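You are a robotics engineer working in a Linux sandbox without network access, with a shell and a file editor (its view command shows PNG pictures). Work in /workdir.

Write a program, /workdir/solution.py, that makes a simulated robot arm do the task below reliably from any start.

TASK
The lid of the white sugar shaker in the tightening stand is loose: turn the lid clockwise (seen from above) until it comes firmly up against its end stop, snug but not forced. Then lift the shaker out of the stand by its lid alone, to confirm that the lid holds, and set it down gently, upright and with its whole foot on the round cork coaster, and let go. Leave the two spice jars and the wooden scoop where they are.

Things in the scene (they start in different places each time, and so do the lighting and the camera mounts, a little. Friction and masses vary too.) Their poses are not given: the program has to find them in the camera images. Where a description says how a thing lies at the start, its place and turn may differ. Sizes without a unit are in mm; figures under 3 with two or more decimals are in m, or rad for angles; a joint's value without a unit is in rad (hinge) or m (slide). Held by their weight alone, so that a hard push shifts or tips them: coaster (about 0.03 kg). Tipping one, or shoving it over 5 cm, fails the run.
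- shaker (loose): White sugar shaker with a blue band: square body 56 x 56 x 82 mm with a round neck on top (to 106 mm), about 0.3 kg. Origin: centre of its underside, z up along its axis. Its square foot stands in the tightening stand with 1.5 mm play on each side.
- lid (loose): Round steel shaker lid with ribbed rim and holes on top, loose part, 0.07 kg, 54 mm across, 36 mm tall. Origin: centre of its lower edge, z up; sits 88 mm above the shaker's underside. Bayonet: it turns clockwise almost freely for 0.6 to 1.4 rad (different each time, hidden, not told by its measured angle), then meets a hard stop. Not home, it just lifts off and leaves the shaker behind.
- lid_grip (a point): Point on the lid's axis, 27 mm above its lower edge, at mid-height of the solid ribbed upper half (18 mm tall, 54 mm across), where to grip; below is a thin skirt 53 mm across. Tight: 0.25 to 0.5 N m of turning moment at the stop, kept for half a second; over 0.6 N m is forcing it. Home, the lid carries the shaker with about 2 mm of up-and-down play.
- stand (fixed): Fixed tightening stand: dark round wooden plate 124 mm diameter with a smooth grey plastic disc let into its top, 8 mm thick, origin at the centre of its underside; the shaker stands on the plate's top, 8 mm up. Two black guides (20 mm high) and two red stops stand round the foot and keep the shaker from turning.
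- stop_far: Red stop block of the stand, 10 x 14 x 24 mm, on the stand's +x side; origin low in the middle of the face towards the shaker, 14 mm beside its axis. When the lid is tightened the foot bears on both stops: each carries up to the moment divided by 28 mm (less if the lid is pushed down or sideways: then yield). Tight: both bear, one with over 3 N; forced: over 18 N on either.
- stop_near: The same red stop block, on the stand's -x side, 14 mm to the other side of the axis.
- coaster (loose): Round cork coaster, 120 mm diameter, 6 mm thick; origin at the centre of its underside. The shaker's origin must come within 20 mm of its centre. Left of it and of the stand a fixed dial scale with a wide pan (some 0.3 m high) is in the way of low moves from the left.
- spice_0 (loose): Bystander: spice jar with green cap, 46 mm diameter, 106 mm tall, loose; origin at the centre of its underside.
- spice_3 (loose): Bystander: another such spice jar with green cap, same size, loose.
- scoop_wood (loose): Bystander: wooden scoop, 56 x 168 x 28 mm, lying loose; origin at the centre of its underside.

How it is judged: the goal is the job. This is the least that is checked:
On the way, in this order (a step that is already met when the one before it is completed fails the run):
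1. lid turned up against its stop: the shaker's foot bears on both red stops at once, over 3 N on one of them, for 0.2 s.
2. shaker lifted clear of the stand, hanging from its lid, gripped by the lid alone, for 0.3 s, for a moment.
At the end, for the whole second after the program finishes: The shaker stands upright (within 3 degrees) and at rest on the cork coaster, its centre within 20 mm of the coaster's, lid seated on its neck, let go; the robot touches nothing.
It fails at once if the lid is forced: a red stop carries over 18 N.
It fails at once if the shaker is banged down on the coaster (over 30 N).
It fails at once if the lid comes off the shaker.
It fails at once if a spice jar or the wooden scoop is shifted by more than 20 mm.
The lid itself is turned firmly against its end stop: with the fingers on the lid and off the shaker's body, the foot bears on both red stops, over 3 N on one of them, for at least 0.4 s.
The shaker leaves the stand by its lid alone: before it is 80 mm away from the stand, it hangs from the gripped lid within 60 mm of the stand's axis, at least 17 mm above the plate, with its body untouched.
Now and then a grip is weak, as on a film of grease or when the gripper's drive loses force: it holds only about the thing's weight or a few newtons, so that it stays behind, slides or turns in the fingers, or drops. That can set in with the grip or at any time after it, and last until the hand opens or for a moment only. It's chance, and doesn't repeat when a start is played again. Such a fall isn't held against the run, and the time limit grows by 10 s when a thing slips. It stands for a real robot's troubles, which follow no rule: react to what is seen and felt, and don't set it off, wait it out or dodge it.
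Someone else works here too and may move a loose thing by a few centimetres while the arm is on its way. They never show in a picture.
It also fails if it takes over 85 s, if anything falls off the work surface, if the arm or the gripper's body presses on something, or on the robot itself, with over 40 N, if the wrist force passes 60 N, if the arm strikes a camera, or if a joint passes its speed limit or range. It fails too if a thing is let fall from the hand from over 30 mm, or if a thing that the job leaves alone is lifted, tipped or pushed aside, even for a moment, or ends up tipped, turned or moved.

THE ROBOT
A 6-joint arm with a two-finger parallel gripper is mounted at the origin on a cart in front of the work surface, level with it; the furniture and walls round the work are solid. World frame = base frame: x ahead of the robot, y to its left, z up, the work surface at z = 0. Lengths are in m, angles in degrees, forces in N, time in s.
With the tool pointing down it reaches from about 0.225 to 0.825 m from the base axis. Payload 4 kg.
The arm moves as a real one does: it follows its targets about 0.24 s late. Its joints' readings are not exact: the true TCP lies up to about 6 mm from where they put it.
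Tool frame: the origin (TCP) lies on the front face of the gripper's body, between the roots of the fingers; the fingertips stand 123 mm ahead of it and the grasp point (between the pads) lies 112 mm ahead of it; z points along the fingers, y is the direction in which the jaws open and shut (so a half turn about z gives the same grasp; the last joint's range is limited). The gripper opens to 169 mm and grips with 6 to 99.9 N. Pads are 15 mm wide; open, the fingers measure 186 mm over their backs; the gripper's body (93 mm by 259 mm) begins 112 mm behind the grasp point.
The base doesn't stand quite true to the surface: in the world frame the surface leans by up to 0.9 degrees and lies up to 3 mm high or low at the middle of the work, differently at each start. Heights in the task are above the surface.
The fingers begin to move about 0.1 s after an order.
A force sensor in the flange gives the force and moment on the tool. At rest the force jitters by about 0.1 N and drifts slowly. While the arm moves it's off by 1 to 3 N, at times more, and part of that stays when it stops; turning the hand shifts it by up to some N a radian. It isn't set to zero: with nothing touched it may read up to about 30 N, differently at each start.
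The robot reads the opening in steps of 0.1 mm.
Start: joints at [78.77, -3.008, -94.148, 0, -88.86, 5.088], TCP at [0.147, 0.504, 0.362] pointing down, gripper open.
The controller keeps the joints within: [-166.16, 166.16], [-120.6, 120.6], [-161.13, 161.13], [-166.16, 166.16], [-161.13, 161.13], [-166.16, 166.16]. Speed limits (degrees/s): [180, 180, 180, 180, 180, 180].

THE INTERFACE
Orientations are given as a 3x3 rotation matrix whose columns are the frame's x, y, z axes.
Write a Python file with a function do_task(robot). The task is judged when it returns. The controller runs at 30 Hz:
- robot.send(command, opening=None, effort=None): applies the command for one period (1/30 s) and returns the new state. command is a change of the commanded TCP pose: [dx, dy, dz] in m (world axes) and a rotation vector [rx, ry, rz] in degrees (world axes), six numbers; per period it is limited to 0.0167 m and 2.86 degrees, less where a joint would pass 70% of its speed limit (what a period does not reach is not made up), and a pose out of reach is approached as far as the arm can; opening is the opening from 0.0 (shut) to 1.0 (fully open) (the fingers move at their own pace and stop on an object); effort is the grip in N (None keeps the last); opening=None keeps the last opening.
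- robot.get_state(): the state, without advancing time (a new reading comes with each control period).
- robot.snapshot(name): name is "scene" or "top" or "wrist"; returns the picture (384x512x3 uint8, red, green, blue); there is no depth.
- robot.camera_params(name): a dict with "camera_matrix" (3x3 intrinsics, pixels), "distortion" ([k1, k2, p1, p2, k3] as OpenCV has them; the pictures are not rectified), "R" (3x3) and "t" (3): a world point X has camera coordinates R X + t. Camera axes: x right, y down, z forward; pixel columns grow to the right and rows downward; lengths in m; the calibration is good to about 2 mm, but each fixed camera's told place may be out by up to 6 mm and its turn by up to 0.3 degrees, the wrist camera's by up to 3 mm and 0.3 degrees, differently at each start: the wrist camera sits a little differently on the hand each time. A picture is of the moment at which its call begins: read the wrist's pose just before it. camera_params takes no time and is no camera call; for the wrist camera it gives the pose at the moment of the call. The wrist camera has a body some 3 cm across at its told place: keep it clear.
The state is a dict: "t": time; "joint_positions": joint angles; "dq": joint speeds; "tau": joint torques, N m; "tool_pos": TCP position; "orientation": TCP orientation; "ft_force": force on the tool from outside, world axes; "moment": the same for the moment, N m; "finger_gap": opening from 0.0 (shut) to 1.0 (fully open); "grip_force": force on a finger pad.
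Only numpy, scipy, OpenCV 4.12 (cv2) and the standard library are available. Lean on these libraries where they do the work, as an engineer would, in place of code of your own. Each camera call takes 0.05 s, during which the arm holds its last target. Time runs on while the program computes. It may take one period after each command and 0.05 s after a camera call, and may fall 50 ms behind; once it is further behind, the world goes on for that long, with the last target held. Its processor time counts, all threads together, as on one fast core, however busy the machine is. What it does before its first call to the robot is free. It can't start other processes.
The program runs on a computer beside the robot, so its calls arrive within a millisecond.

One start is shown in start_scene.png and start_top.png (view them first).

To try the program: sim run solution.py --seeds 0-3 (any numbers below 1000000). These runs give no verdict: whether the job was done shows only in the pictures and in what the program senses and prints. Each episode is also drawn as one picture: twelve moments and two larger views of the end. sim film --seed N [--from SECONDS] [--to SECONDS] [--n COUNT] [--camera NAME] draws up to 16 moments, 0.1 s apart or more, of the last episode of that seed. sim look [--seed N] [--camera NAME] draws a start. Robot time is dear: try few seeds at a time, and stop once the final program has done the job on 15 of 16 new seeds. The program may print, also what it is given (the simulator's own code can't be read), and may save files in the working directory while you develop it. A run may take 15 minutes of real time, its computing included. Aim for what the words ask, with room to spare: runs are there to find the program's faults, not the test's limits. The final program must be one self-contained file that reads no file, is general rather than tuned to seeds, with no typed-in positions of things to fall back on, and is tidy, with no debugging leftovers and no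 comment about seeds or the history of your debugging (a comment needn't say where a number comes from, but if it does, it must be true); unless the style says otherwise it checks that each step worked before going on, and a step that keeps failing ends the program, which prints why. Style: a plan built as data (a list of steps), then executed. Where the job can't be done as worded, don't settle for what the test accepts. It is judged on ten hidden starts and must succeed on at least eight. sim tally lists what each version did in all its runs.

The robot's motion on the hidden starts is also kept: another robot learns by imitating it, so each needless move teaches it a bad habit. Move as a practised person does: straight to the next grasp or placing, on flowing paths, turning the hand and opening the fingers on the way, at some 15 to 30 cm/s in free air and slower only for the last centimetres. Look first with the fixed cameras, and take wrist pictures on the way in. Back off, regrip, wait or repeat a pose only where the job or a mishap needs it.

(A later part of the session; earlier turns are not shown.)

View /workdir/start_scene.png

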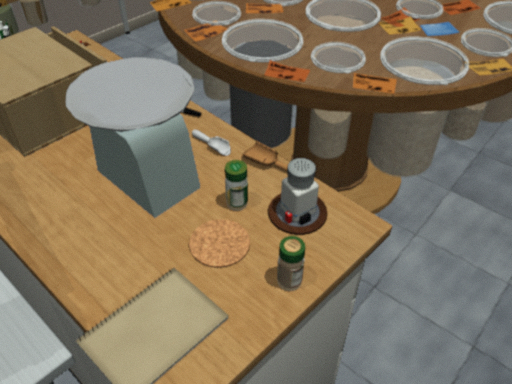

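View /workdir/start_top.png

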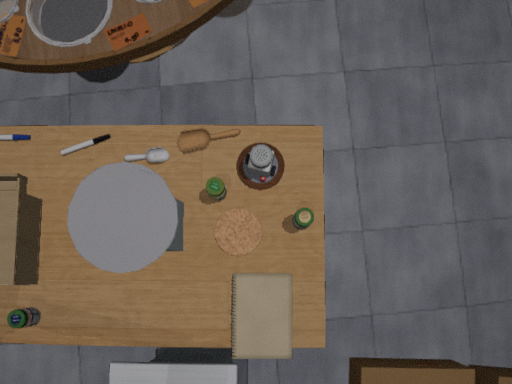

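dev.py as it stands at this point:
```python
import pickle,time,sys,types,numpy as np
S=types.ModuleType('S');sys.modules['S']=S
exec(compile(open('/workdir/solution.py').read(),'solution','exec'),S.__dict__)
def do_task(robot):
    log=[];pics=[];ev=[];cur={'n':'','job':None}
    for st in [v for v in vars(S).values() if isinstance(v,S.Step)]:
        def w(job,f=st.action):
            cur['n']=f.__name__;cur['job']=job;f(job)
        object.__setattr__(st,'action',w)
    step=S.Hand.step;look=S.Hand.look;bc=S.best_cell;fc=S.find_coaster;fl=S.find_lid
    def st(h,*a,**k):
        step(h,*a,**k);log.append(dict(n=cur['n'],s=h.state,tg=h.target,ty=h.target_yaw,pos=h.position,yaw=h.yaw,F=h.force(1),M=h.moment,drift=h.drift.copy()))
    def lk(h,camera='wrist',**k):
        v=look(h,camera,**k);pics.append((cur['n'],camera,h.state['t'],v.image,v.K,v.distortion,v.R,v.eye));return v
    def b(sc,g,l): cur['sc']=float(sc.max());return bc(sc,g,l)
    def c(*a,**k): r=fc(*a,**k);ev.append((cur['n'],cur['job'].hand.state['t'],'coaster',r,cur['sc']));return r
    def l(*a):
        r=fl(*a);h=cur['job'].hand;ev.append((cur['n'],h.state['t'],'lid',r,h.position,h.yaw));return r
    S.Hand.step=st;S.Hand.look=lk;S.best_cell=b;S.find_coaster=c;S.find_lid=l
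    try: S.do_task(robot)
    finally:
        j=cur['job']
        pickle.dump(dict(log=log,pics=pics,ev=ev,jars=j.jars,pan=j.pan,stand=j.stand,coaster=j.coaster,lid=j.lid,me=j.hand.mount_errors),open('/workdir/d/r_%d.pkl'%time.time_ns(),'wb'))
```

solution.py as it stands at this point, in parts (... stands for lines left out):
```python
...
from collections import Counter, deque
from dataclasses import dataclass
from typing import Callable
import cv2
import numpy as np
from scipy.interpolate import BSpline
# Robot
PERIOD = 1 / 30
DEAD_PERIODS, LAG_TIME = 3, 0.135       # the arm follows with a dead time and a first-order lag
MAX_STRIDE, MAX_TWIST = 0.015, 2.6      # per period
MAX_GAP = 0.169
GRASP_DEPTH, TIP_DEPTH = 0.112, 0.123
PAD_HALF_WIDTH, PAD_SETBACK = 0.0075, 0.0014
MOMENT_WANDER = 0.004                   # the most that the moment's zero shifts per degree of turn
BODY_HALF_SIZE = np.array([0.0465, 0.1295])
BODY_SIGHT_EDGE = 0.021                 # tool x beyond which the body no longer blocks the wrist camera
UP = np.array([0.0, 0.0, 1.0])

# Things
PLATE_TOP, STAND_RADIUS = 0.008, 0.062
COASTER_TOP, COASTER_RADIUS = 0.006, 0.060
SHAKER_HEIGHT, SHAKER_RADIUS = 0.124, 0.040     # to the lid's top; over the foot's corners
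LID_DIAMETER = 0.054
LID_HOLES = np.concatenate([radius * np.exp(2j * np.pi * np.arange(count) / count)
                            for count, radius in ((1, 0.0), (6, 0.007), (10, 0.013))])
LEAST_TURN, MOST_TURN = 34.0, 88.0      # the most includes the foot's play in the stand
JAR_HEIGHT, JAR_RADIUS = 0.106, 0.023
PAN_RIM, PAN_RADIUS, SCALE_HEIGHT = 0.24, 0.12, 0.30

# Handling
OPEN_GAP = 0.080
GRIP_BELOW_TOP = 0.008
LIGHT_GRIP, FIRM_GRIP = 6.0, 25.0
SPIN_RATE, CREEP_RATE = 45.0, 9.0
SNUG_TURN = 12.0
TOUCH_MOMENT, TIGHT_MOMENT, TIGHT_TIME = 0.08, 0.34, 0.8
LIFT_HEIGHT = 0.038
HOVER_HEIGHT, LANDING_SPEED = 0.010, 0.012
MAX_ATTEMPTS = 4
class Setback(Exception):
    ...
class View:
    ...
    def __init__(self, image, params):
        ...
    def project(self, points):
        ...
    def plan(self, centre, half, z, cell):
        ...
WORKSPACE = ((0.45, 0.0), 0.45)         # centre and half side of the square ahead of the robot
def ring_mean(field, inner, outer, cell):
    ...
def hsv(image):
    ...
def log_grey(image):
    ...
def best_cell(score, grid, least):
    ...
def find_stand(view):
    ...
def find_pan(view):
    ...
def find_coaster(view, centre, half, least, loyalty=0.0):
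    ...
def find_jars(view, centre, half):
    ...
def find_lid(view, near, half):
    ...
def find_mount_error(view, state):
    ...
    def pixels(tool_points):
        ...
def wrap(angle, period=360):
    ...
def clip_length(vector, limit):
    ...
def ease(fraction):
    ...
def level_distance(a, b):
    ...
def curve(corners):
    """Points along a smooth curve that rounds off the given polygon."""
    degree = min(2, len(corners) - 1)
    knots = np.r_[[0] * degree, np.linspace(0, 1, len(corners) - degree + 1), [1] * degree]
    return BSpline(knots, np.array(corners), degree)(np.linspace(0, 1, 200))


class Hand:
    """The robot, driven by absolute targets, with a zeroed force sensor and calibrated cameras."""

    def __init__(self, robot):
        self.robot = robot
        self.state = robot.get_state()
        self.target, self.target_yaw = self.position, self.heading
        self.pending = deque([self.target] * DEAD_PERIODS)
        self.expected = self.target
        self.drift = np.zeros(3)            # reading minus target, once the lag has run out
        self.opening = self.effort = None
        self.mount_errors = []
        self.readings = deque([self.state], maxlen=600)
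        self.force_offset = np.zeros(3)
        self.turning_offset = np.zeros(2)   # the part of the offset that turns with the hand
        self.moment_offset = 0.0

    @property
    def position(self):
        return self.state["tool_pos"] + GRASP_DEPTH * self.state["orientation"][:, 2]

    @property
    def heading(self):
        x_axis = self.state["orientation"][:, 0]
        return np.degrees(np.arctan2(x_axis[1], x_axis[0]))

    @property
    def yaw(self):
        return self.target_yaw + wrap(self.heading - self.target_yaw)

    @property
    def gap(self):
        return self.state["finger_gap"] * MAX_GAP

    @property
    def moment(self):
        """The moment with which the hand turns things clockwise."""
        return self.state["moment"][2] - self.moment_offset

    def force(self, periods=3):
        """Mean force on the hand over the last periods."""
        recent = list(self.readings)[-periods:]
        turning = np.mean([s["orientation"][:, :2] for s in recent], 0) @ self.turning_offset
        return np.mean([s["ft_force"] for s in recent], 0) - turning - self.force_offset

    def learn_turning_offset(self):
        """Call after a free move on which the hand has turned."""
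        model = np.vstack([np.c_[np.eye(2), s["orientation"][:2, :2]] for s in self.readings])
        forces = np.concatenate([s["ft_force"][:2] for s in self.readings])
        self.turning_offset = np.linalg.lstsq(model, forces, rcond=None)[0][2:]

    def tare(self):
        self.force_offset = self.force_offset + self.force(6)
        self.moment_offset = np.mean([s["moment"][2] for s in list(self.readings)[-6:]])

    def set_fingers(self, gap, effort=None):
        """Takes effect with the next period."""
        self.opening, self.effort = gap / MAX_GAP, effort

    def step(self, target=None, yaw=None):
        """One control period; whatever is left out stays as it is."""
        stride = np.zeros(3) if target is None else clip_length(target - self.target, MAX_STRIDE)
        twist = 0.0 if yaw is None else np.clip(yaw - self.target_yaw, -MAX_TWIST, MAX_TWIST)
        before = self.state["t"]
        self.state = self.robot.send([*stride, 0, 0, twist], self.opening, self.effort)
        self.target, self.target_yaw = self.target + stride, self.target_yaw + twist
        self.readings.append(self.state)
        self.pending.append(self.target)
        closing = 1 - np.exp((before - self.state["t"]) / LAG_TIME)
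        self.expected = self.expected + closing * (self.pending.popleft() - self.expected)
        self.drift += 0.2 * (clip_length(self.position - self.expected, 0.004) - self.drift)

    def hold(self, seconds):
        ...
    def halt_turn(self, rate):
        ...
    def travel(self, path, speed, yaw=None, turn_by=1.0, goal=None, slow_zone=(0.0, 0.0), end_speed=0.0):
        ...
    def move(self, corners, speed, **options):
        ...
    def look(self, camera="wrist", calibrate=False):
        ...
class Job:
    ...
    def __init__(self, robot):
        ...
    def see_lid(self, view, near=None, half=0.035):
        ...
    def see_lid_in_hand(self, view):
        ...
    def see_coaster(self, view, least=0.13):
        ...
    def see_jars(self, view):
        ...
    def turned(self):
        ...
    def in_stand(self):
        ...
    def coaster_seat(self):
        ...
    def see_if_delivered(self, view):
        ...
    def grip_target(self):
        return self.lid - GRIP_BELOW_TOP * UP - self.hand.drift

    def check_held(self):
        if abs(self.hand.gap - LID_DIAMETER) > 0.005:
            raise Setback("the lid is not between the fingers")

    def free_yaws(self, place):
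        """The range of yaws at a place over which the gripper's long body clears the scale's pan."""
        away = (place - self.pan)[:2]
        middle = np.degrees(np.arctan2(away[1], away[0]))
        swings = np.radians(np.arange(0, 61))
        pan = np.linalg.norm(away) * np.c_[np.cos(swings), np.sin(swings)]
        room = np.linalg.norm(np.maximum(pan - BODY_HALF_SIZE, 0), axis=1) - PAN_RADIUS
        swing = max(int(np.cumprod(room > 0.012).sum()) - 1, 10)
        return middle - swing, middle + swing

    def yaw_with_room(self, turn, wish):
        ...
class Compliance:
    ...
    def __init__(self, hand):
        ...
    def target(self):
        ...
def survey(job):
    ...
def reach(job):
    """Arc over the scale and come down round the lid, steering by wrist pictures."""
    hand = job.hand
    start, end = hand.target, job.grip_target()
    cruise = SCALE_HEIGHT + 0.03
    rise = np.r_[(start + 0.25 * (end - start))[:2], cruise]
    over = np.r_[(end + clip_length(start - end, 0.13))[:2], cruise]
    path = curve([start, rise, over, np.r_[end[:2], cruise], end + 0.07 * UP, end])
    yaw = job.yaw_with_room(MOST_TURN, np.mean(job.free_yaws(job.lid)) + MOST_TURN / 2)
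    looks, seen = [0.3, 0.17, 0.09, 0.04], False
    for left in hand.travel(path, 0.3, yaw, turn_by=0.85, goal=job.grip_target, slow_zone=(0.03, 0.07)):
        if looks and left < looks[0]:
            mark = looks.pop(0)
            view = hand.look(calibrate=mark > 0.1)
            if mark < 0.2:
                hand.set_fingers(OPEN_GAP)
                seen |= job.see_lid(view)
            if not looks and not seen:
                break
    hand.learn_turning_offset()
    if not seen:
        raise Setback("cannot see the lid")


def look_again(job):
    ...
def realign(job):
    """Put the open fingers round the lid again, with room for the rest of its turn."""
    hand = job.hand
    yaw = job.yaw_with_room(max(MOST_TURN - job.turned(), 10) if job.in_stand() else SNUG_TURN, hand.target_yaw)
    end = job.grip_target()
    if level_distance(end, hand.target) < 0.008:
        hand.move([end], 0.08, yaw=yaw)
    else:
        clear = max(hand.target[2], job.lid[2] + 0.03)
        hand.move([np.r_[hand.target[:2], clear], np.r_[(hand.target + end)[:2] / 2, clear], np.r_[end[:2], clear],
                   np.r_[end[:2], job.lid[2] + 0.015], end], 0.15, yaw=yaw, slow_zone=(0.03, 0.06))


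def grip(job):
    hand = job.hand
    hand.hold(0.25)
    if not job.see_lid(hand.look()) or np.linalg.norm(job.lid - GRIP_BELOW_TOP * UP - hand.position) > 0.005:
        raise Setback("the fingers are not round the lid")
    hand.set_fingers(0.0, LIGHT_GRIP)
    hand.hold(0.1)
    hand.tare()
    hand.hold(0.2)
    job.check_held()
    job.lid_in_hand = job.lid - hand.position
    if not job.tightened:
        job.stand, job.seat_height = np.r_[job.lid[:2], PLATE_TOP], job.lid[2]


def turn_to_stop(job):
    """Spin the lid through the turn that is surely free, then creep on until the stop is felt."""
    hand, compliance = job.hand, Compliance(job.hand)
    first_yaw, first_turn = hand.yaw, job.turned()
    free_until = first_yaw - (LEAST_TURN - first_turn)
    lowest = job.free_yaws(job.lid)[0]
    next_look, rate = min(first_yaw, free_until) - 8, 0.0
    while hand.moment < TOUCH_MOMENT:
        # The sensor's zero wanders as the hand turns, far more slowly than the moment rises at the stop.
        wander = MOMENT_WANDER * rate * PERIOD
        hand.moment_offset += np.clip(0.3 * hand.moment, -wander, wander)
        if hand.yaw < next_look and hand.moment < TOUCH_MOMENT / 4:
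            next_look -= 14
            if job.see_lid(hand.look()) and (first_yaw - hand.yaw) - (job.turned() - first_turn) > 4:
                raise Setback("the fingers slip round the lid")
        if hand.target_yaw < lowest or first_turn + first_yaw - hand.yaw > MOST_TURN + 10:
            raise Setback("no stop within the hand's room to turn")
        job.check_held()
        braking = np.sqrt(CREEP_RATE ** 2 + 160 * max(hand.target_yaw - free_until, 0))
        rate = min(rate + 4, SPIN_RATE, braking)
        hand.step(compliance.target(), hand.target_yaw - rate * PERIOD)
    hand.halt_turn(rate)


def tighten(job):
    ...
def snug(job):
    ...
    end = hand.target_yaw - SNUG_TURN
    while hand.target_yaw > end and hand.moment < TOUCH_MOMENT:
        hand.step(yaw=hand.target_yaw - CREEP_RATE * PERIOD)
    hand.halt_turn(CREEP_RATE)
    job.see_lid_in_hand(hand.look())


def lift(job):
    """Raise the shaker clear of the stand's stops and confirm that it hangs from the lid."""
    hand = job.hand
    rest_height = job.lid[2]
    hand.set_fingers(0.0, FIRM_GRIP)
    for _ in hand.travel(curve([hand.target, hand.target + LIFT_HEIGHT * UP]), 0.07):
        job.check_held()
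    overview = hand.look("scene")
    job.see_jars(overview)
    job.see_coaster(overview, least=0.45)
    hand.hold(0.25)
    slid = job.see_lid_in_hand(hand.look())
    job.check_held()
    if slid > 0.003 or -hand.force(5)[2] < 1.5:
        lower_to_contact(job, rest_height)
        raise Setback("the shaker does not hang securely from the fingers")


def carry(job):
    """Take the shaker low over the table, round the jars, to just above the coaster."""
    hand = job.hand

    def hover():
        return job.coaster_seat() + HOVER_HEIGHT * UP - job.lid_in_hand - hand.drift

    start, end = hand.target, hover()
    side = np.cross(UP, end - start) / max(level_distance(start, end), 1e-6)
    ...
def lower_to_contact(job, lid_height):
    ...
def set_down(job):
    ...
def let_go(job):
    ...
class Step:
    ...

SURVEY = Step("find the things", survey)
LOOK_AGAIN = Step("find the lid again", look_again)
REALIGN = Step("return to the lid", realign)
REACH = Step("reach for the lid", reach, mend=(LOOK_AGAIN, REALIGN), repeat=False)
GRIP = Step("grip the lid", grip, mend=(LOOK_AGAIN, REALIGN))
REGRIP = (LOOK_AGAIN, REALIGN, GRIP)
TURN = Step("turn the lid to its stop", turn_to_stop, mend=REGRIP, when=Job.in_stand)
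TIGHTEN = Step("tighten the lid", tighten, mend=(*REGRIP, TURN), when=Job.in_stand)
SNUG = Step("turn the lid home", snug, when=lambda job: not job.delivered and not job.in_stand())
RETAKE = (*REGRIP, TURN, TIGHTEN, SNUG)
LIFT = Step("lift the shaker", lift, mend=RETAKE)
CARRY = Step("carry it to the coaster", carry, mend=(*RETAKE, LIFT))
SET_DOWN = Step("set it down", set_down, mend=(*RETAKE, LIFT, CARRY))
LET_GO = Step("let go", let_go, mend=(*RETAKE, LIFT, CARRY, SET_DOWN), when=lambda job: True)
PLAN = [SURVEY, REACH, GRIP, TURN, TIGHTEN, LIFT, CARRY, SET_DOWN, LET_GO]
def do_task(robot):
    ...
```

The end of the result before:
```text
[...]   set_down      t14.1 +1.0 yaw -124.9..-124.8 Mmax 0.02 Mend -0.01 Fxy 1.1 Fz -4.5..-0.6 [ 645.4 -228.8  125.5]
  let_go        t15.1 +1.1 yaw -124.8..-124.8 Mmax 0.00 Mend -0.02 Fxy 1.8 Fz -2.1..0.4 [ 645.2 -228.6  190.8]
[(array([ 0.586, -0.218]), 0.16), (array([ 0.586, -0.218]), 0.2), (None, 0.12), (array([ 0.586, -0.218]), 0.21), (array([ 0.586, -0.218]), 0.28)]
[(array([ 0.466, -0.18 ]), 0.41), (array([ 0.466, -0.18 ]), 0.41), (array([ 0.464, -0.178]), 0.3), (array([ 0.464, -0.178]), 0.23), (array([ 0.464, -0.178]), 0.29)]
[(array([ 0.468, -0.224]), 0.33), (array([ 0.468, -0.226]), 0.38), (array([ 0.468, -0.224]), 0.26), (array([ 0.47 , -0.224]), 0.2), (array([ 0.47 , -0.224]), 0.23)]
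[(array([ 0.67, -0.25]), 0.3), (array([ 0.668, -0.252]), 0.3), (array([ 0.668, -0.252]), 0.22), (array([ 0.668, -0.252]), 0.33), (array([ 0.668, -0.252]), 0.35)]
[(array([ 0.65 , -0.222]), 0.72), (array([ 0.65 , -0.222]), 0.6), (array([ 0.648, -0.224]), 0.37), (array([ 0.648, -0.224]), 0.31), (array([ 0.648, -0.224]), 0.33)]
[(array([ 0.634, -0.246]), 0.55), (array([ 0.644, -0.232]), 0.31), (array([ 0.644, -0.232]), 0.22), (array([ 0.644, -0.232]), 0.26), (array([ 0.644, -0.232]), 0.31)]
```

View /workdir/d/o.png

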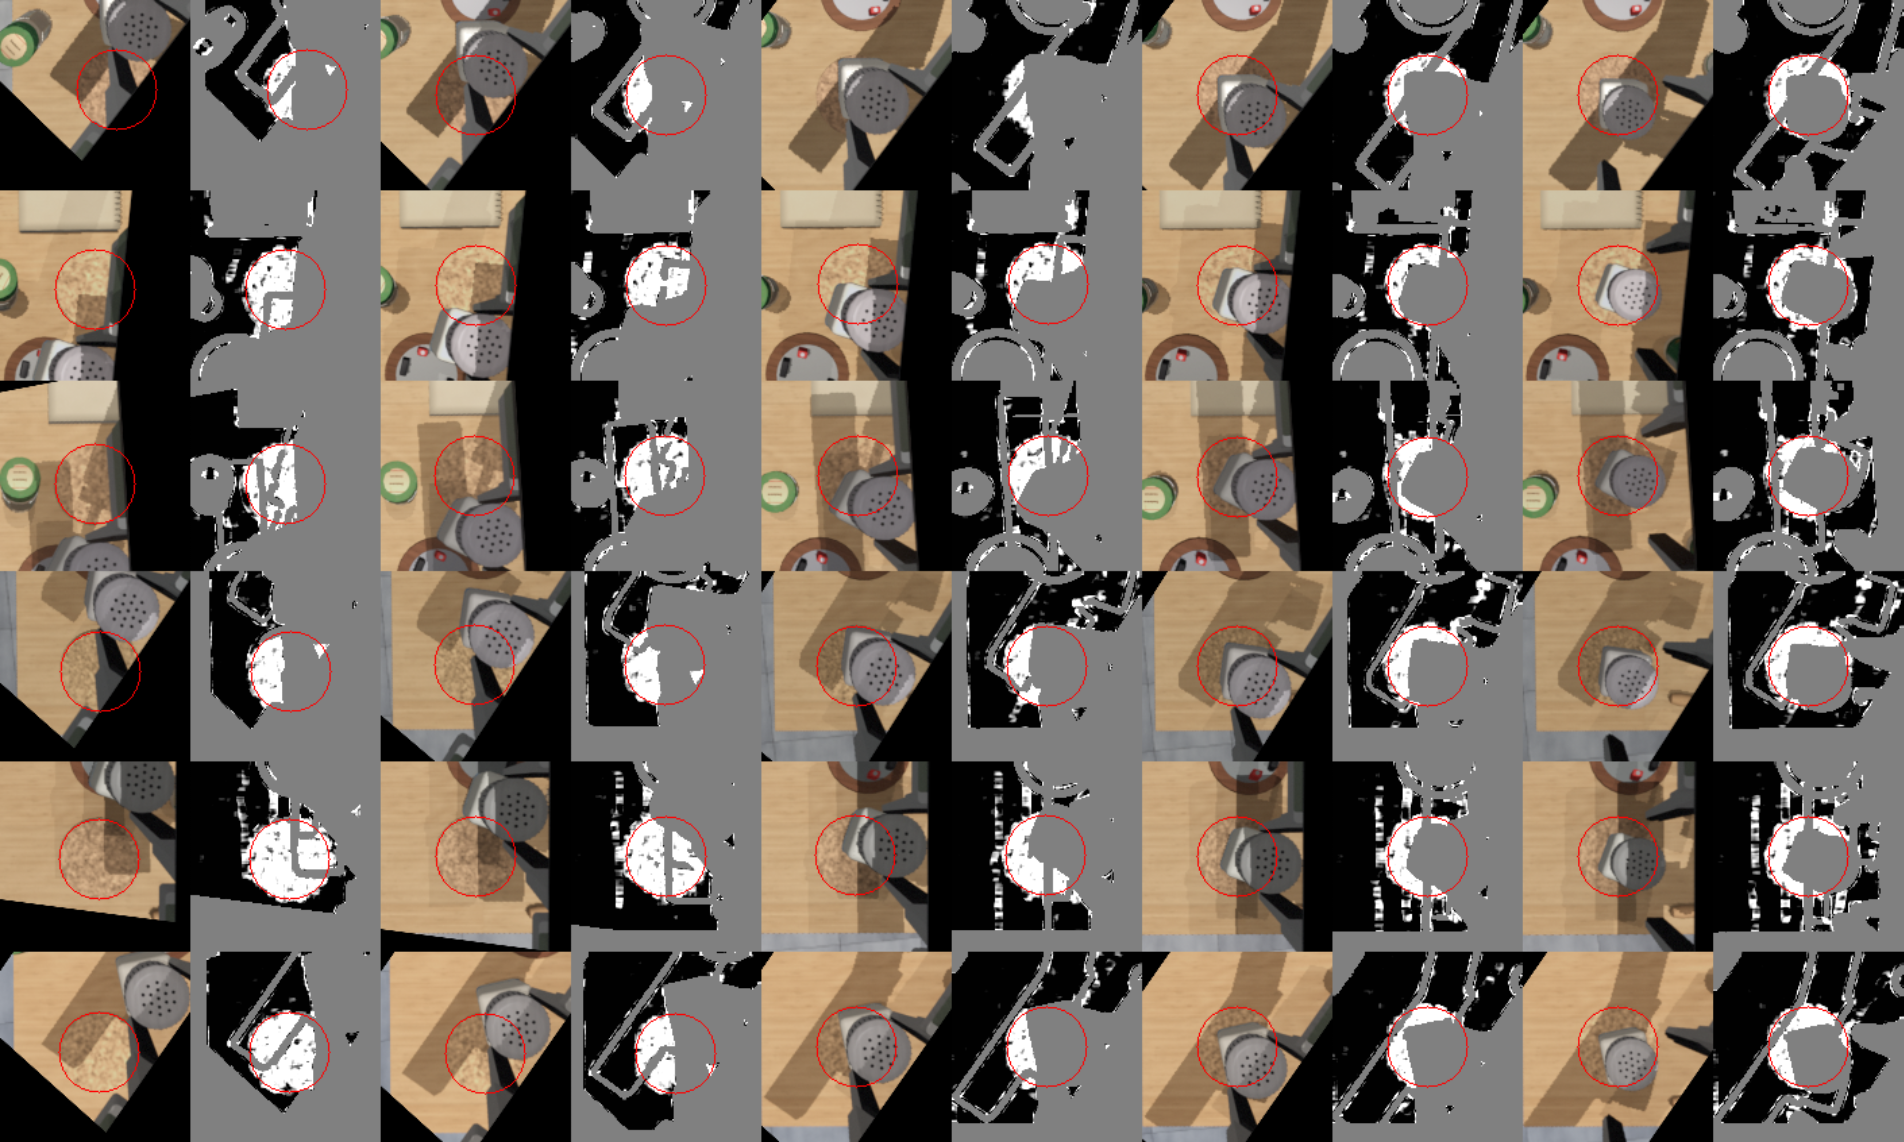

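```bash
cd /workdir; cat > a11.py <<'E'
import pickle,glob,sys,numpy as np,cv2
N=int(sys.argv[1]);tiles=[]
col=dict(reach=(0,0,0),turn_to_stop=(0,0,255),tighten=(0,160,0),carry=(255,0,0),let_go=(255,0,255))
for f in sorted(glob.glob('d/r_*.pkl'))[-N:]:
    L=pickle.load(open(f,'rb'))['log'];im=np.full((400,620,3),255,'u1');m0=[l for l in L if l['n']=='grip'][0]['s']['moment'][2]
    for k in range(-6,8): cv2.line(im,(0,220-k*30),(620,220-k*30),(220,220,220) if k else (150,150,150))
    for y in range(-150,90,30): cv2.putText(im,str(y),(int((80-y)*2.7),395),0,.4,0)
    for l in L:
        p=(int((80-l['yaw'])*2.7),int(220-300*(l['s']['moment'][2]-m0)))
        cv2.circle(im,p,1,col.get(l['n'],(0,200,255)),-1)
        if l['n']=='turn_to_stop': cv2.circle(im,(p[0],int(p[1]+300*l['M'])),0,(200,200,0),-1)
    cv2.line(im,(0,0),(0,400),0);tiles.append(im)
while len(tiles)%3:tiles.append(im*0)
cv2.imwrite('d/o.png',np.vstack([np.hstack(tiles[i:i+3]) for i in range(0,len(tiles),3)]))
E
python3 a11.py 9; python3 rep.py 6 e 2,3 | grep lid; python3 - <<'E'
import pickle,glob,numpy as np
np.set_printoptions(precision=3,suppress=True,linewidth=200)
F=sorted(glob.glob('/workdir/d/r_*.pkl'))[-6:]
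for l in pickle.load(open(F[1],'rb'))['log'][:330:8]: s=l['s'];print(l['n'],'%.1f'%l['yaw'],s['joint_positions'].round(0),s['moment'],s['ft_force'].round(1),s['tau'][5].round(3))
print()
for l in pickle.load(open(F[2],'rb'))['log'][140:300:6]: s=l['s'];print(l['n'],'%.1f'%l['yaw'],'%.3f'%l['M'],s['grip_force'],s['finger_gap']*169,s['tau'][5].round(3))
E
```

View /workdir/d/o.png

```text
    reach 3.6 lid ('[ 620.  -279.4  136.6]', '[  35.8  -37.  -187.4]', '57.2')
    reach 3.9 lid ('[ 619.8 -280.4  138.5]', '[   5.5    1.  -129. ]', '59.0')
    reach 4.3 lid ('[ 619.7 -280.9  138. ]', '[ -1.    1.6 -61.4]', '59.1')
    grip 5.2 lid ('[ 619.5 -281.4  137.5]', '[-0.7 -2.   6.8]', '58.8')
    turn_to_stop 7.7 lid ('[ 620.  -280.9  137.7]', '[ 0.6 -0.7  8.5]', '57.0')
    turn_to_stop 9.3 lid ('[ 620.1 -280.8  137.7]', '[ 0.4 -0.5  8.6]', '70.4')
    look_again 9.7 lid ('[ 620.1 -280.8  137.5]', '[ 0.4 -0.4  8.3]', '72.5')
    grip 10.1 lid ('[ 620.1 -280.8  137.7]', '[-0.2 -0.3  8.1]', '72.6')
    tighten 11.8 lid ('[ 620.9 -280.9  137.5]', '[0.4 0.  7.7]', '73.0')
    lift 13.2 lid ('[ 620.4 -280.9  174.2]', '[0.4 0.  7.7]', '72.9')
    carry 13.8 lid ('[ 587.  -268.5  176.2]', '[ 0.4 -0.   7.8]', '72.9')
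    carry 14.1 lid ('[ 541.2 -251.4  176.1]', '[ 0.4 -0.   7.9]', '72.9')
    carry 14.4 lid ('[ 501.1 -236.6  173.7]', '[ 0.4 -0.   7.9]', '72.9')
    carry 14.7 lid ('[ 475.3 -227.4  158.7]', '[ 0.4 -0.   7.9]', '72.8')
    let_go 16.8 lid ('[ 469.9 -224.1  136.8]', '[  0.6   0.2 -55. ]', '73.1')
    reach 3.2 lid ('[ 479.9 -239.5  138.2]', '[  28.3  -44.  -187.4]', '96.7')
    reach 3.6 lid ('[ 479.6 -240.6  139.1]', '[   1.9    1.  -127.3]', '100.6')
    reach 4.0 lid ('[ 479.4 -241.1  138.8]', '[ -0.8   1.6 -64.9]', '100.6')
    grip 4.8 lid ('[ 479.2 -241.8  138.6]', '[-1.1 -1.9  6.8]', '100.3')
    look_again 9.1 lid ('[ 480.3 -240.7  138.5]', '[ 0.2 -0.3  6.3]', '100.8')
    grip 9.5 lid ('[ 480.3 -240.8  138.6]', '[-0.5 -0.   6.4]', '100.8')
    look_again 15.2 lid ('[ 481.4 -240.9  138.6]', '[ 2.3 -0.6  7.2]', '101.1')
    grip 15.6 lid ('[ 481.4 -240.9  138.5]', '[ 2.5 -0.5  6.8]', '101.2')
    tighten 20.0 lid ('[ 481.2 -241.4  138.6]', '[0.6 0.2 6. ]', '101.3')
    lift 21.4 lid ('[ 480.5 -241.3  174.8]', '[0.6 0.2 6. ]', '101.2')
    carry 22.1 lid ('[ 532.8 -244.9  176.1]', '[0.6 0.2 5.9]', '101.2')
    carry 22.4 lid ('[ 580.7 -246.5  175.9]', '[0.6 0.2 5.9]', '101.2')
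    carry 22.7 lid ('[ 635.  -247.6  173.5]', '[0.6 0.2 5.9]', '101.2')
    carry 23.0 lid ('[ 660.6 -250.1  158.8]', '[0.6 0.2 5.8]', '101.2')
    let_go 25.4 lid ('[ 668.2 -251.6  133.3]', '[  1.2   1.  -61.8]', '101.4')
reach 73.7 [ 79.  -3. -94.   0. -89.   5.] [-0.667 -0.221  0.465] [  2.2 -11.4  -2.2] 0.103
reach 73.9 [ 78.  -4. -95.   0. -89.   5.] [-0.599 -0.178  0.465] [  1.3 -10.4  -2.1] -0.068
reach 72.9 [ 75.  -7. -96.   0. -91.   3.] [-0.609 -0.195  0.468] [  1.6 -11.2  -2.9] -0.148
reach 69.0 [ 69. -12. -99.   0. -93.   0.] [-0.641 -0.22   0.469] [ 0.7 -9.9 -1.5] -0.087
reach 61.7 [  61.  -18. -101.    0.  -96.   -0.] [-0.658 -0.258  0.456] [  1.4 -11.   -1.5] -0.074
reach 51.7 [  51.  -21. -103.    0.  -98.   -0.] [-0.708 -0.301  0.46 ] [  3.5 -12.   -2.3] 0.085
reach 39.8 [  40.  -23. -103.    0. -100.    0.] [-0.705 -0.284  0.406] [  2.2 -12.1  -1.7] 0.104
reach 26.7 [  28.  -22. -102.    0. -100.    1.] [-0.741 -0.351  0.333] [  5.1 -11.5  -1.5] 0.094
reach 13.3 [  17.  -19. -100.    0. -100.    3.] [-0.753 -0.353  0.222] [  3.6 -12.1  -2.6] 0.094
reach 0.4 [  6. -14. -96.   0. -99.   6.] [-0.801 -0.33   0.14 ] [  5.2 -12.   -1.2] 0.068
reach -11.2 [ -3.  -8. -90.   0. -98.   9.] [-0.847 -0.332  0.035] [  4.5 -12.2  -2.5] 0.095
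reach -21.5 [-11.   1. -82.  -0. -98.  11.] [-0.84  -0.284 -0.048] [  4.3 -13.2  -1.8] 0.09
reach -26.8 [-16.   8. -74.  -0. -97.  11.] [-0.922 -0.315 -0.108] [  3.7 -13.7  -0.7] -0.103
reach -29.2 [-19.  14. -73.  -0. -93.  10.] [-0.968 -0.314 -0.11 ] [  5.2 -14.4  -1.5] -0.087
reach -29.2 [-19.  15. -78.  -0. -87.  10.] [-0.696 -0.389 -0.112] [  5.9 -10.8  -1.8] 0.128
reach -29.2 [-19.  15. -83.  -0. -82.  10.] [-0.914 -0.3   -0.134] [  5.1 -13.7  -1.5] -0.116
reach -29.1 [-19.  16. -85.  -0. -79.  10.] [-0.873 -0.321 -0.132] [  5.2 -12.5  -2.5] -0.104
grip -29.1 [-19.  16. -86.  -0. -78.  10.] [-0.887 -0.295 -0.117] [  4.4 -12.8  -2.7] -0.125
grip -29.1 [-19.  16. -86.  -0. -77.  10.] [-0.855 -0.308 -0.134] [  5.  -12.9  -1.8] -0.107
turn_to_stop -29.1 [-19.  16. -86.   0. -77.  10.] [-0.817 -0.339 -0.141] [  5.2 -12.5  -1.1] 0.027
turn_to_stop -31.5 [-19.  16. -86.   0. -77.  12.] [-0.915 -0.325 -0.145] [  4.8 -13.1  -0.4] 0.088
turn_to_stop -40.1 [-19.  16. -86.   0. -77.  21.] [-0.969 -0.325 -0.235] [  5.1 -13.7  -1.1] 0.096
turn_to_stop -51.2 [-19.  16. -86.   0. -77.  32.] [-1.035 -0.299 -0.334] [  4.3 -14.1  -0.7] 0.114
turn_to_stop -59.7 [-19.  16. -86.   0. -77.  41.] [-1.052 -0.256 -0.389] [  4.8 -14.4  -0.3] 0.086
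turn_to_stop -64.0 [-19.  16. -86.   0. -77.  45.] [-1.086 -0.311 -0.435] [  5.1 -14.9  -0.5] 0.128
turn_to_stop -66.7 [-19.  16. -86.   0. -77.  48.] [-1.066 -0.29  -0.449] [  4.9 -14.7  -0.5] 0.117
turn_to_stop -69.2 [-19.  16. -86.   0. -77.  50.] [-1.069 -0.221 -0.457] [  4.7 -14.7  -1. ] 0.089
turn_to_stop -72.0 [-19.  16. -86.   0. -77.  53.] [-0.971 -0.23  -0.481] [  3.9 -14.4  -3.1] 0.067
turn_to_stop -74.1 [-19.  16. -86.   0. -77.  55.] [-0.945 -0.209 -0.482] [  4.2 -14.1  -3.1] 0.12
turn_to_stop -76.4 [-19.  16. -86.   0. -77.  57.] [-0.953 -0.219 -0.503] [  4.  -14.6  -3.2] 0.121
turn_to_stop -78.8 [-19.  16. -86.   0. -77.  60.] [-0.953 -0.237 -0.523] [  4.4 -14.3  -2.8] 0.077
turn_to_stop -81.2 [-19.  16. -86.   0. -77.  62.] [-0.947 -0.206 -0.534] [  4.6 -14.5  -2.8] 0.099
turn_to_stop -83.6 [-19.  16. -86.   0. -77.  65.] [-0.967 -0.191 -0.541] [  3.7 -14.5  -2.9] 0.077
turn_to_stop -86.4 [-19.  16. -86.   0. -77.  67.] [-0.954 -0.229 -0.568] [  4.4 -14.6  -2.2] 0.088
turn_to_stop -88.5 [-19.  16. -86.   0. -77.  69.] [-0.957 -0.196 -0.565] [  4.2 -15.1  -2.4] 0.099
turn_to_stop -90.5 [-19.  16. -86.   0. -77.  72.] [-0.959 -0.197 -0.567] [  4.  -14.4  -2.5] 0.097
turn_to_stop -93.1 [-19.  16. -86.   0. -77.  74.] [-1.01  -0.252 -0.556] [  4.7 -14.6  -3. ] 0.092
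turn_to_stop -95.5 [-19.  16. -86.   0. -77.  76.] [-1.071 -0.196 -0.293] [  4.  -15.2  -2.8] 0.413
tighten -96.1 [-19.  16. -86.   0. -77.  77.] [-1.046 -0.13  -0.222] [  3.7 -14.8  -3.3] 0.483
tighten -96.3 [-19.  16. -86.   0. -77.  77.] [-1.027 -0.15  -0.151] [  3.7 -14.9  -2.8] 0.558
tighten -96.6 [-19.  16. -86.  -0. -77.  78.] [-1.088 -0.11  -0.092] [  3.9 -15.   -3. ] 0.643
tighten -96.8 [-19.  16. -86.   0. -77.  78.] [-1.062 -0.128 -0.04 ] [  4.  -14.8  -2.8] 0.701

grip -27.3 -0.049 0.0 80.04211024367163 -0.09
grip -27.3 -0.042 0.0 80.04211024367163 -0.078
grip -27.4 -0.003 6.004112472764973 53.11885497989117 -0.111
turn_to_stop -27.4 -0.001 4.5980377664091066 53.01490418736692 0.11
turn_to_stop -29.7 0.000 3.5712905699872977 53.01490418736692 0.09
turn_to_stop -35.7 0.006 3.5693524906898233 53.01490418736692 0.099
turn_to_stop -43.9 0.015 3.5686015619417333 53.01490418736692 0.074
turn_to_stop -52.1 0.008 3.5697248131140213 53.01490418736692 0.1
turn_to_stop -58.4 0.015 3.570882797263124 53.01490418736692 0.1
turn_to_stop -61.7 0.009 3.571211328587083 53.01490418736692 0.096
turn_to_stop -63.5 0.003 3.5730215131115983 53.01490418736692 0.104
turn_to_stop -65.6 0.010 3.571077010314525 53.01490418736692 0.109
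turn_to_stop -67.5 0.005 3.571026950108944 53.01490418736692 0.091
turn_to_stop -69.3 0.013 3.5710886589004076 53.11885497989117 0.115
turn_to_stop -71.3 0.015 3.570364164734201 53.11885497989117 0.096
turn_to_stop -73.0 0.014 3.5711673647529096 53.22280577241542 0.116
turn_to_stop -74.7 0.002 3.5708215986960568 53.430707357463916 0.102
turn_to_stop -76.5 0.002 3.570905915403273 53.53465814998817 0.099
turn_to_stop -78.3 0.001 3.5709496064252733 53.63860894251242 0.091
turn_to_stop -80.1 0.001 3.5711316831725526 53.63860894251242 0.126
turn_to_stop -81.9 -0.013 3.570959152712021 53.63860894251242 0.089
turn_to_stop -83.7 -0.002 3.57120977161685 53.63860894251242 0.116
look_again -85.4 -0.005 0.0 69.23122782114974 0.077
realign -85.7 0.003 0.0 79.93815945114737 0.095
grip -85.8 -0.002 0.0 80.04211024367163 0.094
grip -85.8 0.005 0.0 77.13148805299267 0.063
turn_to_stop -85.7 0.013 5.9996951003267895 53.430707357463916 0.094
```

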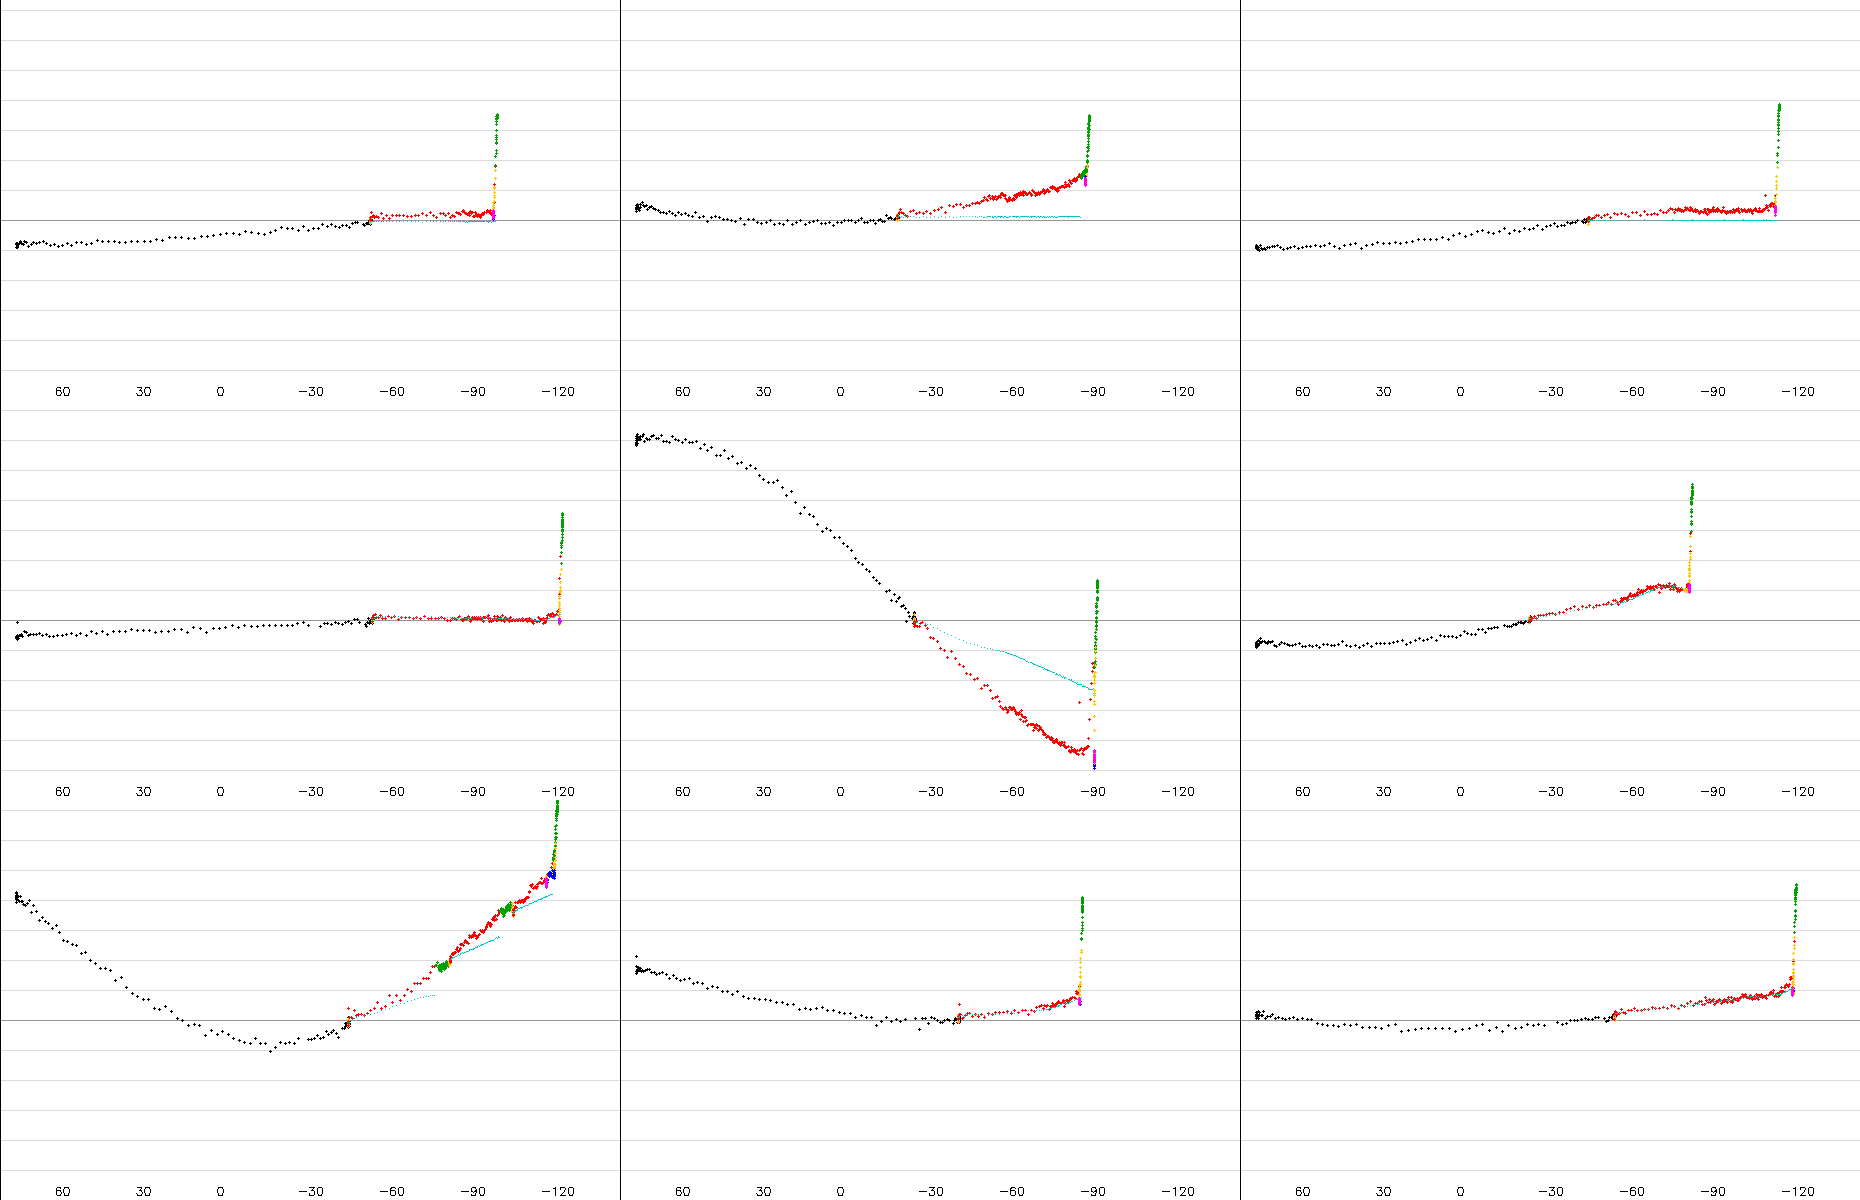

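```bash
cd /workdir; python3 - <<'E'
import pickle,glob,numpy as np
np.set_printoptions(precision=3,suppress=True,linewidth=200)
for f in sorted(glob.glob('/workdir/d/r_*.pkl'))[-9:]:
    L=pickle.load(open(f,'rb'))['log'];R=[l for l in L if l['n']=='reach']
    b=lambda l:np.r_[1,l['s']['orientation'][:2,0]]
    y=lambda l:np.r_[l['s']['ft_force'],l['s']['moment'][2]]
    x=np.linalg.lstsq([b(l) for l in R],[y(l) for l in R],rcond=None)[0]
    res=lambda G:np.mean([y(l)-b(l)@x for l in G],0)
    z=res([l for l in L if l['n']=='grip'][4:9]); T=[l for l in L if l['n']=='tighten']
    print('free at end',res([l for l in L if l['n']=='let_go'][-8:])-z,'true tight %.2f'%(max(res([l])[3] for l in T)-res([l for l in L if l['n']=='carry'])[3]),'tau %.2f'%max(l['s']['tau'][5] for l in T),'first',np.array([l['M'] for l in T[:8]]))
E
```

```text
free at end [-0.256 -0.212 -0.895 -0.001] true tight 0.33 tau 0.50 first [0.23  0.262 0.276 0.288 0.335 0.346 0.341 0.345]
free at end [0.555 0.804 1.627 0.007] true tight 0.21 tau 0.36 first [0.132 0.138 0.13  0.132 0.13  0.134 0.138 0.142]
free at end [ 0.416  0.84   0.231 -0.001] true tight 0.35 tau 0.51 first [0.268 0.298 0.32  0.329 0.369 0.381 0.374 0.383]
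free at end [-0.016 -1.498  0.448 -0.006] true tight 0.36 tau 0.50 first [0.238 0.23  0.24  0.247 0.277 0.282 0.284 0.294]
free at end [ 0.606 -1.333  1.099 -0.003] true tight 0.60 tau 0.77 first [0.074 0.09  0.084 0.095 0.125 0.136 0.135 0.144]
free at end [ 0.022 -1.172  0.984 -0.011] true tight 0.35 tau 0.47 first [0.21  0.234 0.247 0.254 0.277 0.289 0.281 0.278]
free at end [-0.111  0.224  0.058 -0.03 ] true tight 0.25 tau 0.44 first [0.102 0.101 0.113 0.095 0.094 0.098 0.098 0.101]
free at end [ 0.749 -0.488 -0.12   0.002] true tight 0.35 tau 0.49 first [0.2   0.225 0.242 0.253 0.29  0.297 0.291 0.289]
free at end [ 0.242  0.211 -0.354 -0.01 ] true tight 0.36 tau 0.50 first [0.208 0.232 0.244 0.263 0.293 0.299 0.305 0.304]
```

```bash
cd /workdir; python3 - <<'E'
s=open('solution.py').read()
def rep(a,b):
    global s
    assert s.count(a)==1,a
    s=s.replace(a,b)
def block(a,b,new):
    global s
    i=s.index(a);j=s.index(b,i);s=s[:i]+new+s[j:]
block("        self.force_offset = np.zeros(3)","\n    @property\n    def position",'''        self.weak_periods = 0
        # The sensor's zero has a fixed part and a part that varies with the hand's heading.
        self.force_offset, self.force_swing = np.zeros(3), np.zeros(2)
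        self.moment_offset, self.moment_swing = 0.0, np.zeros(2)
''')
block("    @property\n    def moment","    def set_fingers",'''    @property
    def grip_is_weak(self):
        return self.weak_periods >= 8

    def moment(self, periods=1):
        """Mean moment with which the hand has turned things clockwise over the last periods."""
        recent = list(self.readings)[-periods:]
        return np.mean([s["moment"][2] - s["orientation"][:2, 0] @ self.moment_swing
                        for s in recent]) - self.moment_offset

    def force(self, periods=3):
        """Mean force on the hand over the last periods."""
        recent = list(self.readings)[-periods:]
        return np.mean([s["ft_force"] - s["orientation"][:, :2] @ self.force_swing
                        for s in recent], 0) - self.force_offset

    def learn_sensor_swing(self):
        """Call after a free move on which the hand has turned a long way."""
        axes = [s["orientation"][:2, :2] for s in self.readings]
        forces = np.concatenate([s["ft_force"][:2] for s in self.readings])
        moments = [s["moment"][2] for s in self.readings]
        self.force_swing = np.linalg.lstsq(np.vstack([np.c_[a, np.eye(2)] for a in axes]), forces, rcond=None)[0][:2]
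        self.moment_swing = np.linalg.lstsq([[*a[:, 0], 1] for a in axes], moments, rcond=None)[0][:2]

    def tare(self):
        self.force_offset = self.force_offset + self.force(6)
        self.moment_offset += self.moment(6)

''')
rep("learn_turning_offset","learn_sensor_swing")
import re
s=re.sub(r"hand\.moment(?![_(])","hand.moment()",s)
rep("MOMENT_WANDER = 0.004                   # the most that the moment's zero shifts per degree of turn","MOMENT_WANDER = 0.003                   # allowance per degree of turn for the moment's zero")
rep("        self.pending.append(self.target)\n","""        weak = self.opening == 0 and self.state["grip_force"] < 0.7 * self.effort
        self.weak_periods = self.weak_periods + 1 if weak else 0
        self.pending.append(self.target)
""")
rep("        self.drift += 0.2 * (clip_length(self.position - self.expected, 0.004) - self.drift)\n","""        if self.opening != 0:
            self.drift += 0.2 * (clip_length(self.position - self.expected, 0.004) - self.drift)
""")
rep('''    def free_yaws(''','''    def check_grip(self):
        self.check_held()
        if self.hand.grip_is_weak:
            raise Setback("the grip has lost its force")

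    def free_yaws(''')
rep('''        job.check_held()
        braking''','''        job.check_grip()
        braking''')
rep('''        job.check_held()
        rate = 7''','''        job.check_grip()
        rate = 7''')
rep('''    if level_distance(end, hand.target) < 0.008:
        hand.move([end], 0.08, yaw=yaw)
''','''    if level_distance(end, hand.target) < 0.008:
        if abs(end[2] - hand.target[2]) < 0.0025:
            end[2] = hand.target[2]
        hand.move([end], 0.08, yaw=yaw)
''')
block("def lift(job)","def carry",'''def lift(job):
    """Raise the shaker clear of the stand's stops and confirm that it hangs from the lid."""
    hand = job.hand
    rest_height = job.lid[2]
    hand.set_fingers(0.0, FIRM_GRIP)
    for _ in hand.travel(curve([hand.target, hand.target + LIFT_HEIGHT * UP]), 0.07):
        job.check_held()
        if hand.grip_is_weak:
            break
    overview = hand.look("scene")
    job.see_jars(overview)
    job.see_coaster(overview, least=0.45)
    hand.hold(0.25)
    slid = job.see_lid_in_hand(hand.look())
    job.check_held()
    if hand.grip_is_weak or slid > 0.003 or -hand.force(5)[2] < LEAST_WEIGHT:
        if job.lid[2] > rest_height + 0.003:
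            lower_to_contact(job, rest_height)
        raise Setback("the shaker does not hang securely from the fingers")


''')
rep("LID_DIAMETER = 0.054\n","LEAST_WEIGHT = 1.5                      # well over the lid's, well under the whole shaker's\nLID_DIAMETER = 0.054\n")
open('solution.py','w').write(s)
E
sed -i 's/M=h.moment,/M=h.moment(),/' dev.py
cat >> rep.py <<'E'
    if 'c' in mode:
      T=[l for l in L if l['n']=='tighten'];C=[l for l in L if l['n']=='carry'];U=[l for l in L if l['n'] in('tighten','turn_to_stop')]
      if T and C:
        z=np.mean([l['M'] for l in C]);ok=[l['s']['t'] for l in T if .25<l['M']-z<.5]
        print('   peak M %.2f zero %.2f tight %.1fs Fxy@tight %.1f landFz %.1f turned %.0f'%(max(l['M'] for l in U)-z,z,len(ok)/30,max(np.linalg.norm(l['F'][:2]) for l in T),max([l['F'][2] for l in L if l['n'] in('set_down','let_go')] or [0]),U[0]['yaw']-U[-1]['yaw']),' '.join(n for n,g in G) if len(G)>8 else '')
E
sim run dev.py --seeds 3,6,9-14 | grep -v drawn; python3 rep.py 8 c
```

```text
seed 3: ran (17.48 s)
  peaks (forces smoothed over 0.04 s; joint_speed as a share of its limit): {'wrist_N': 5.46, 'joint_speed': 0.3}; upsets: ['coaster was moved 25 mm at 3.4 s']
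  printed:
    Done: the lid is tight and the shaker stands on the coaster.
seed 6: ran (21.88 s)
  peaks (forces smoothed over 0.04 s; joint_speed as a share of its limit): {'wrist_N': 5.07, 'joint_speed': 0.28}
  printed:
    Setback while trying to tighten the lid: the moment does not build up.
    Done: the lid is tight and the shaker stands on the coaster.
seed 9: ran (17.74 s, 0.06 s of it while the program computed)
  peaks (forces smoothed over 0.04 s; joint_speed as a share of its limit): {'wrist_N': 4.56, 'joint_speed': 0.27}; upsets: ['coaster was moved 22 mm at 4.7 s']
  printed:
    Done: the lid is tight and the shaker stands on the coaster.
seed 10: ran (18.56 s, 0.06 s of it while the program computed)
  peaks (forces smoothed over 0.04 s; joint_speed as a share of its limit): {'wrist_N': 5.39, 'joint_speed': 0.25}
  printed:
    Done: the lid is tight and the shaker stands on the coaster.
seed 11: ran (18.58 s, 0.05 s of it while the program computed)
  peaks (forces smoothed over 0.04 s; joint_speed as a share of its limit): {'wrist_N': 4.77, 'joint_speed': 0.29}
  printed:
    Done: the lid is tight and the shaker stands on the coaster.
seed 12: ran (16.77 s, 0.05 s of it while the program computed)
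  peaks (forces smoothed over 0.04 s; joint_speed as a share of its limit): {'wrist_N': 5.16, 'joint_speed': 0.28}
  printed:
    Done: the lid is tight and the shaker stands on the coaster.
seed 13: ran (16.87 s, 0.05 s of it while the program computed)
  peaks (forces smoothed over 0.04 s; joint_speed as a share of its limit): {'wrist_N': 8.34, 'joint_speed': 0.24}; upsets: ['coaster was moved 32 mm at 3.7 s']
  printed:
    Done: the lid is tight and the shaker stands on the coaster.
seed 14: ran (17.27 s, 0.05 s of it while the program computed)
  peaks (forces smoothed over 0.04 s; joint_speed as a share of its limit): {'wrist_N': 4.88, 'joint_speed': 0.28}
  printed:
    Done: the lid is tight and the shaker stands on the coaster.
8 run
== 0 stand [ 426.1 -211.6] final off 1.1 T 16.1
   peak M 0.35 zero -0.02 tight 1.2s Fxy@tight 0.7 landFz 0.4 turned 70 
== 1 stand [ 612.9 -287. ] final off 0.9 T 17.2
   peak M 0.35 zero -0.02 tight 1.2s Fxy@tight 1.7 landFz 1.0 turned 73 
== 2 stand [ 480.4 -241.3] final off 0.6 T 20.5
   peak M 0.36 zero -0.01 tight 1.2s Fxy@tight 2.1 landFz 0.8 turned 77 reach grip turn_to_stop tighten look_again realign grip turn_to_stop tighten lift carry set_down let_go
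== 3 stand [ 503.  -243.1] final off 2.1 T 16.4
   peak M 0.36 zero -0.01 tight 1.2s Fxy@tight 1.5 landFz 0.4 turned 67 
== 4 stand [ 434.8 -159.3] final off 1.3 T 15.4
   peak M 0.37 zero -0.02 tight 1.3s Fxy@tight 1.5 landFz 0.8 turned 62 
== 5 stand [ 604.5 -167.8] final off 1.3 T 15.5
   peak M 0.36 zero -0.02 tight 1.2s Fxy@tight 2.3 landFz 8.2 turned 60 
== 6 stand [ 426.1 -164. ] final off 2.2 T 17.2
   peak M 0.37 zero -0.01 tight 1.5s Fxy@tight 1.8 landFz 2.3 turned 74 
== 7 stand [ 464. -201.] final off 0.6 T 15.9
   peak M 0.38 zero -0.01 tight 1.2s Fxy@tight 1.7 landFz 0.9 turned 67
```

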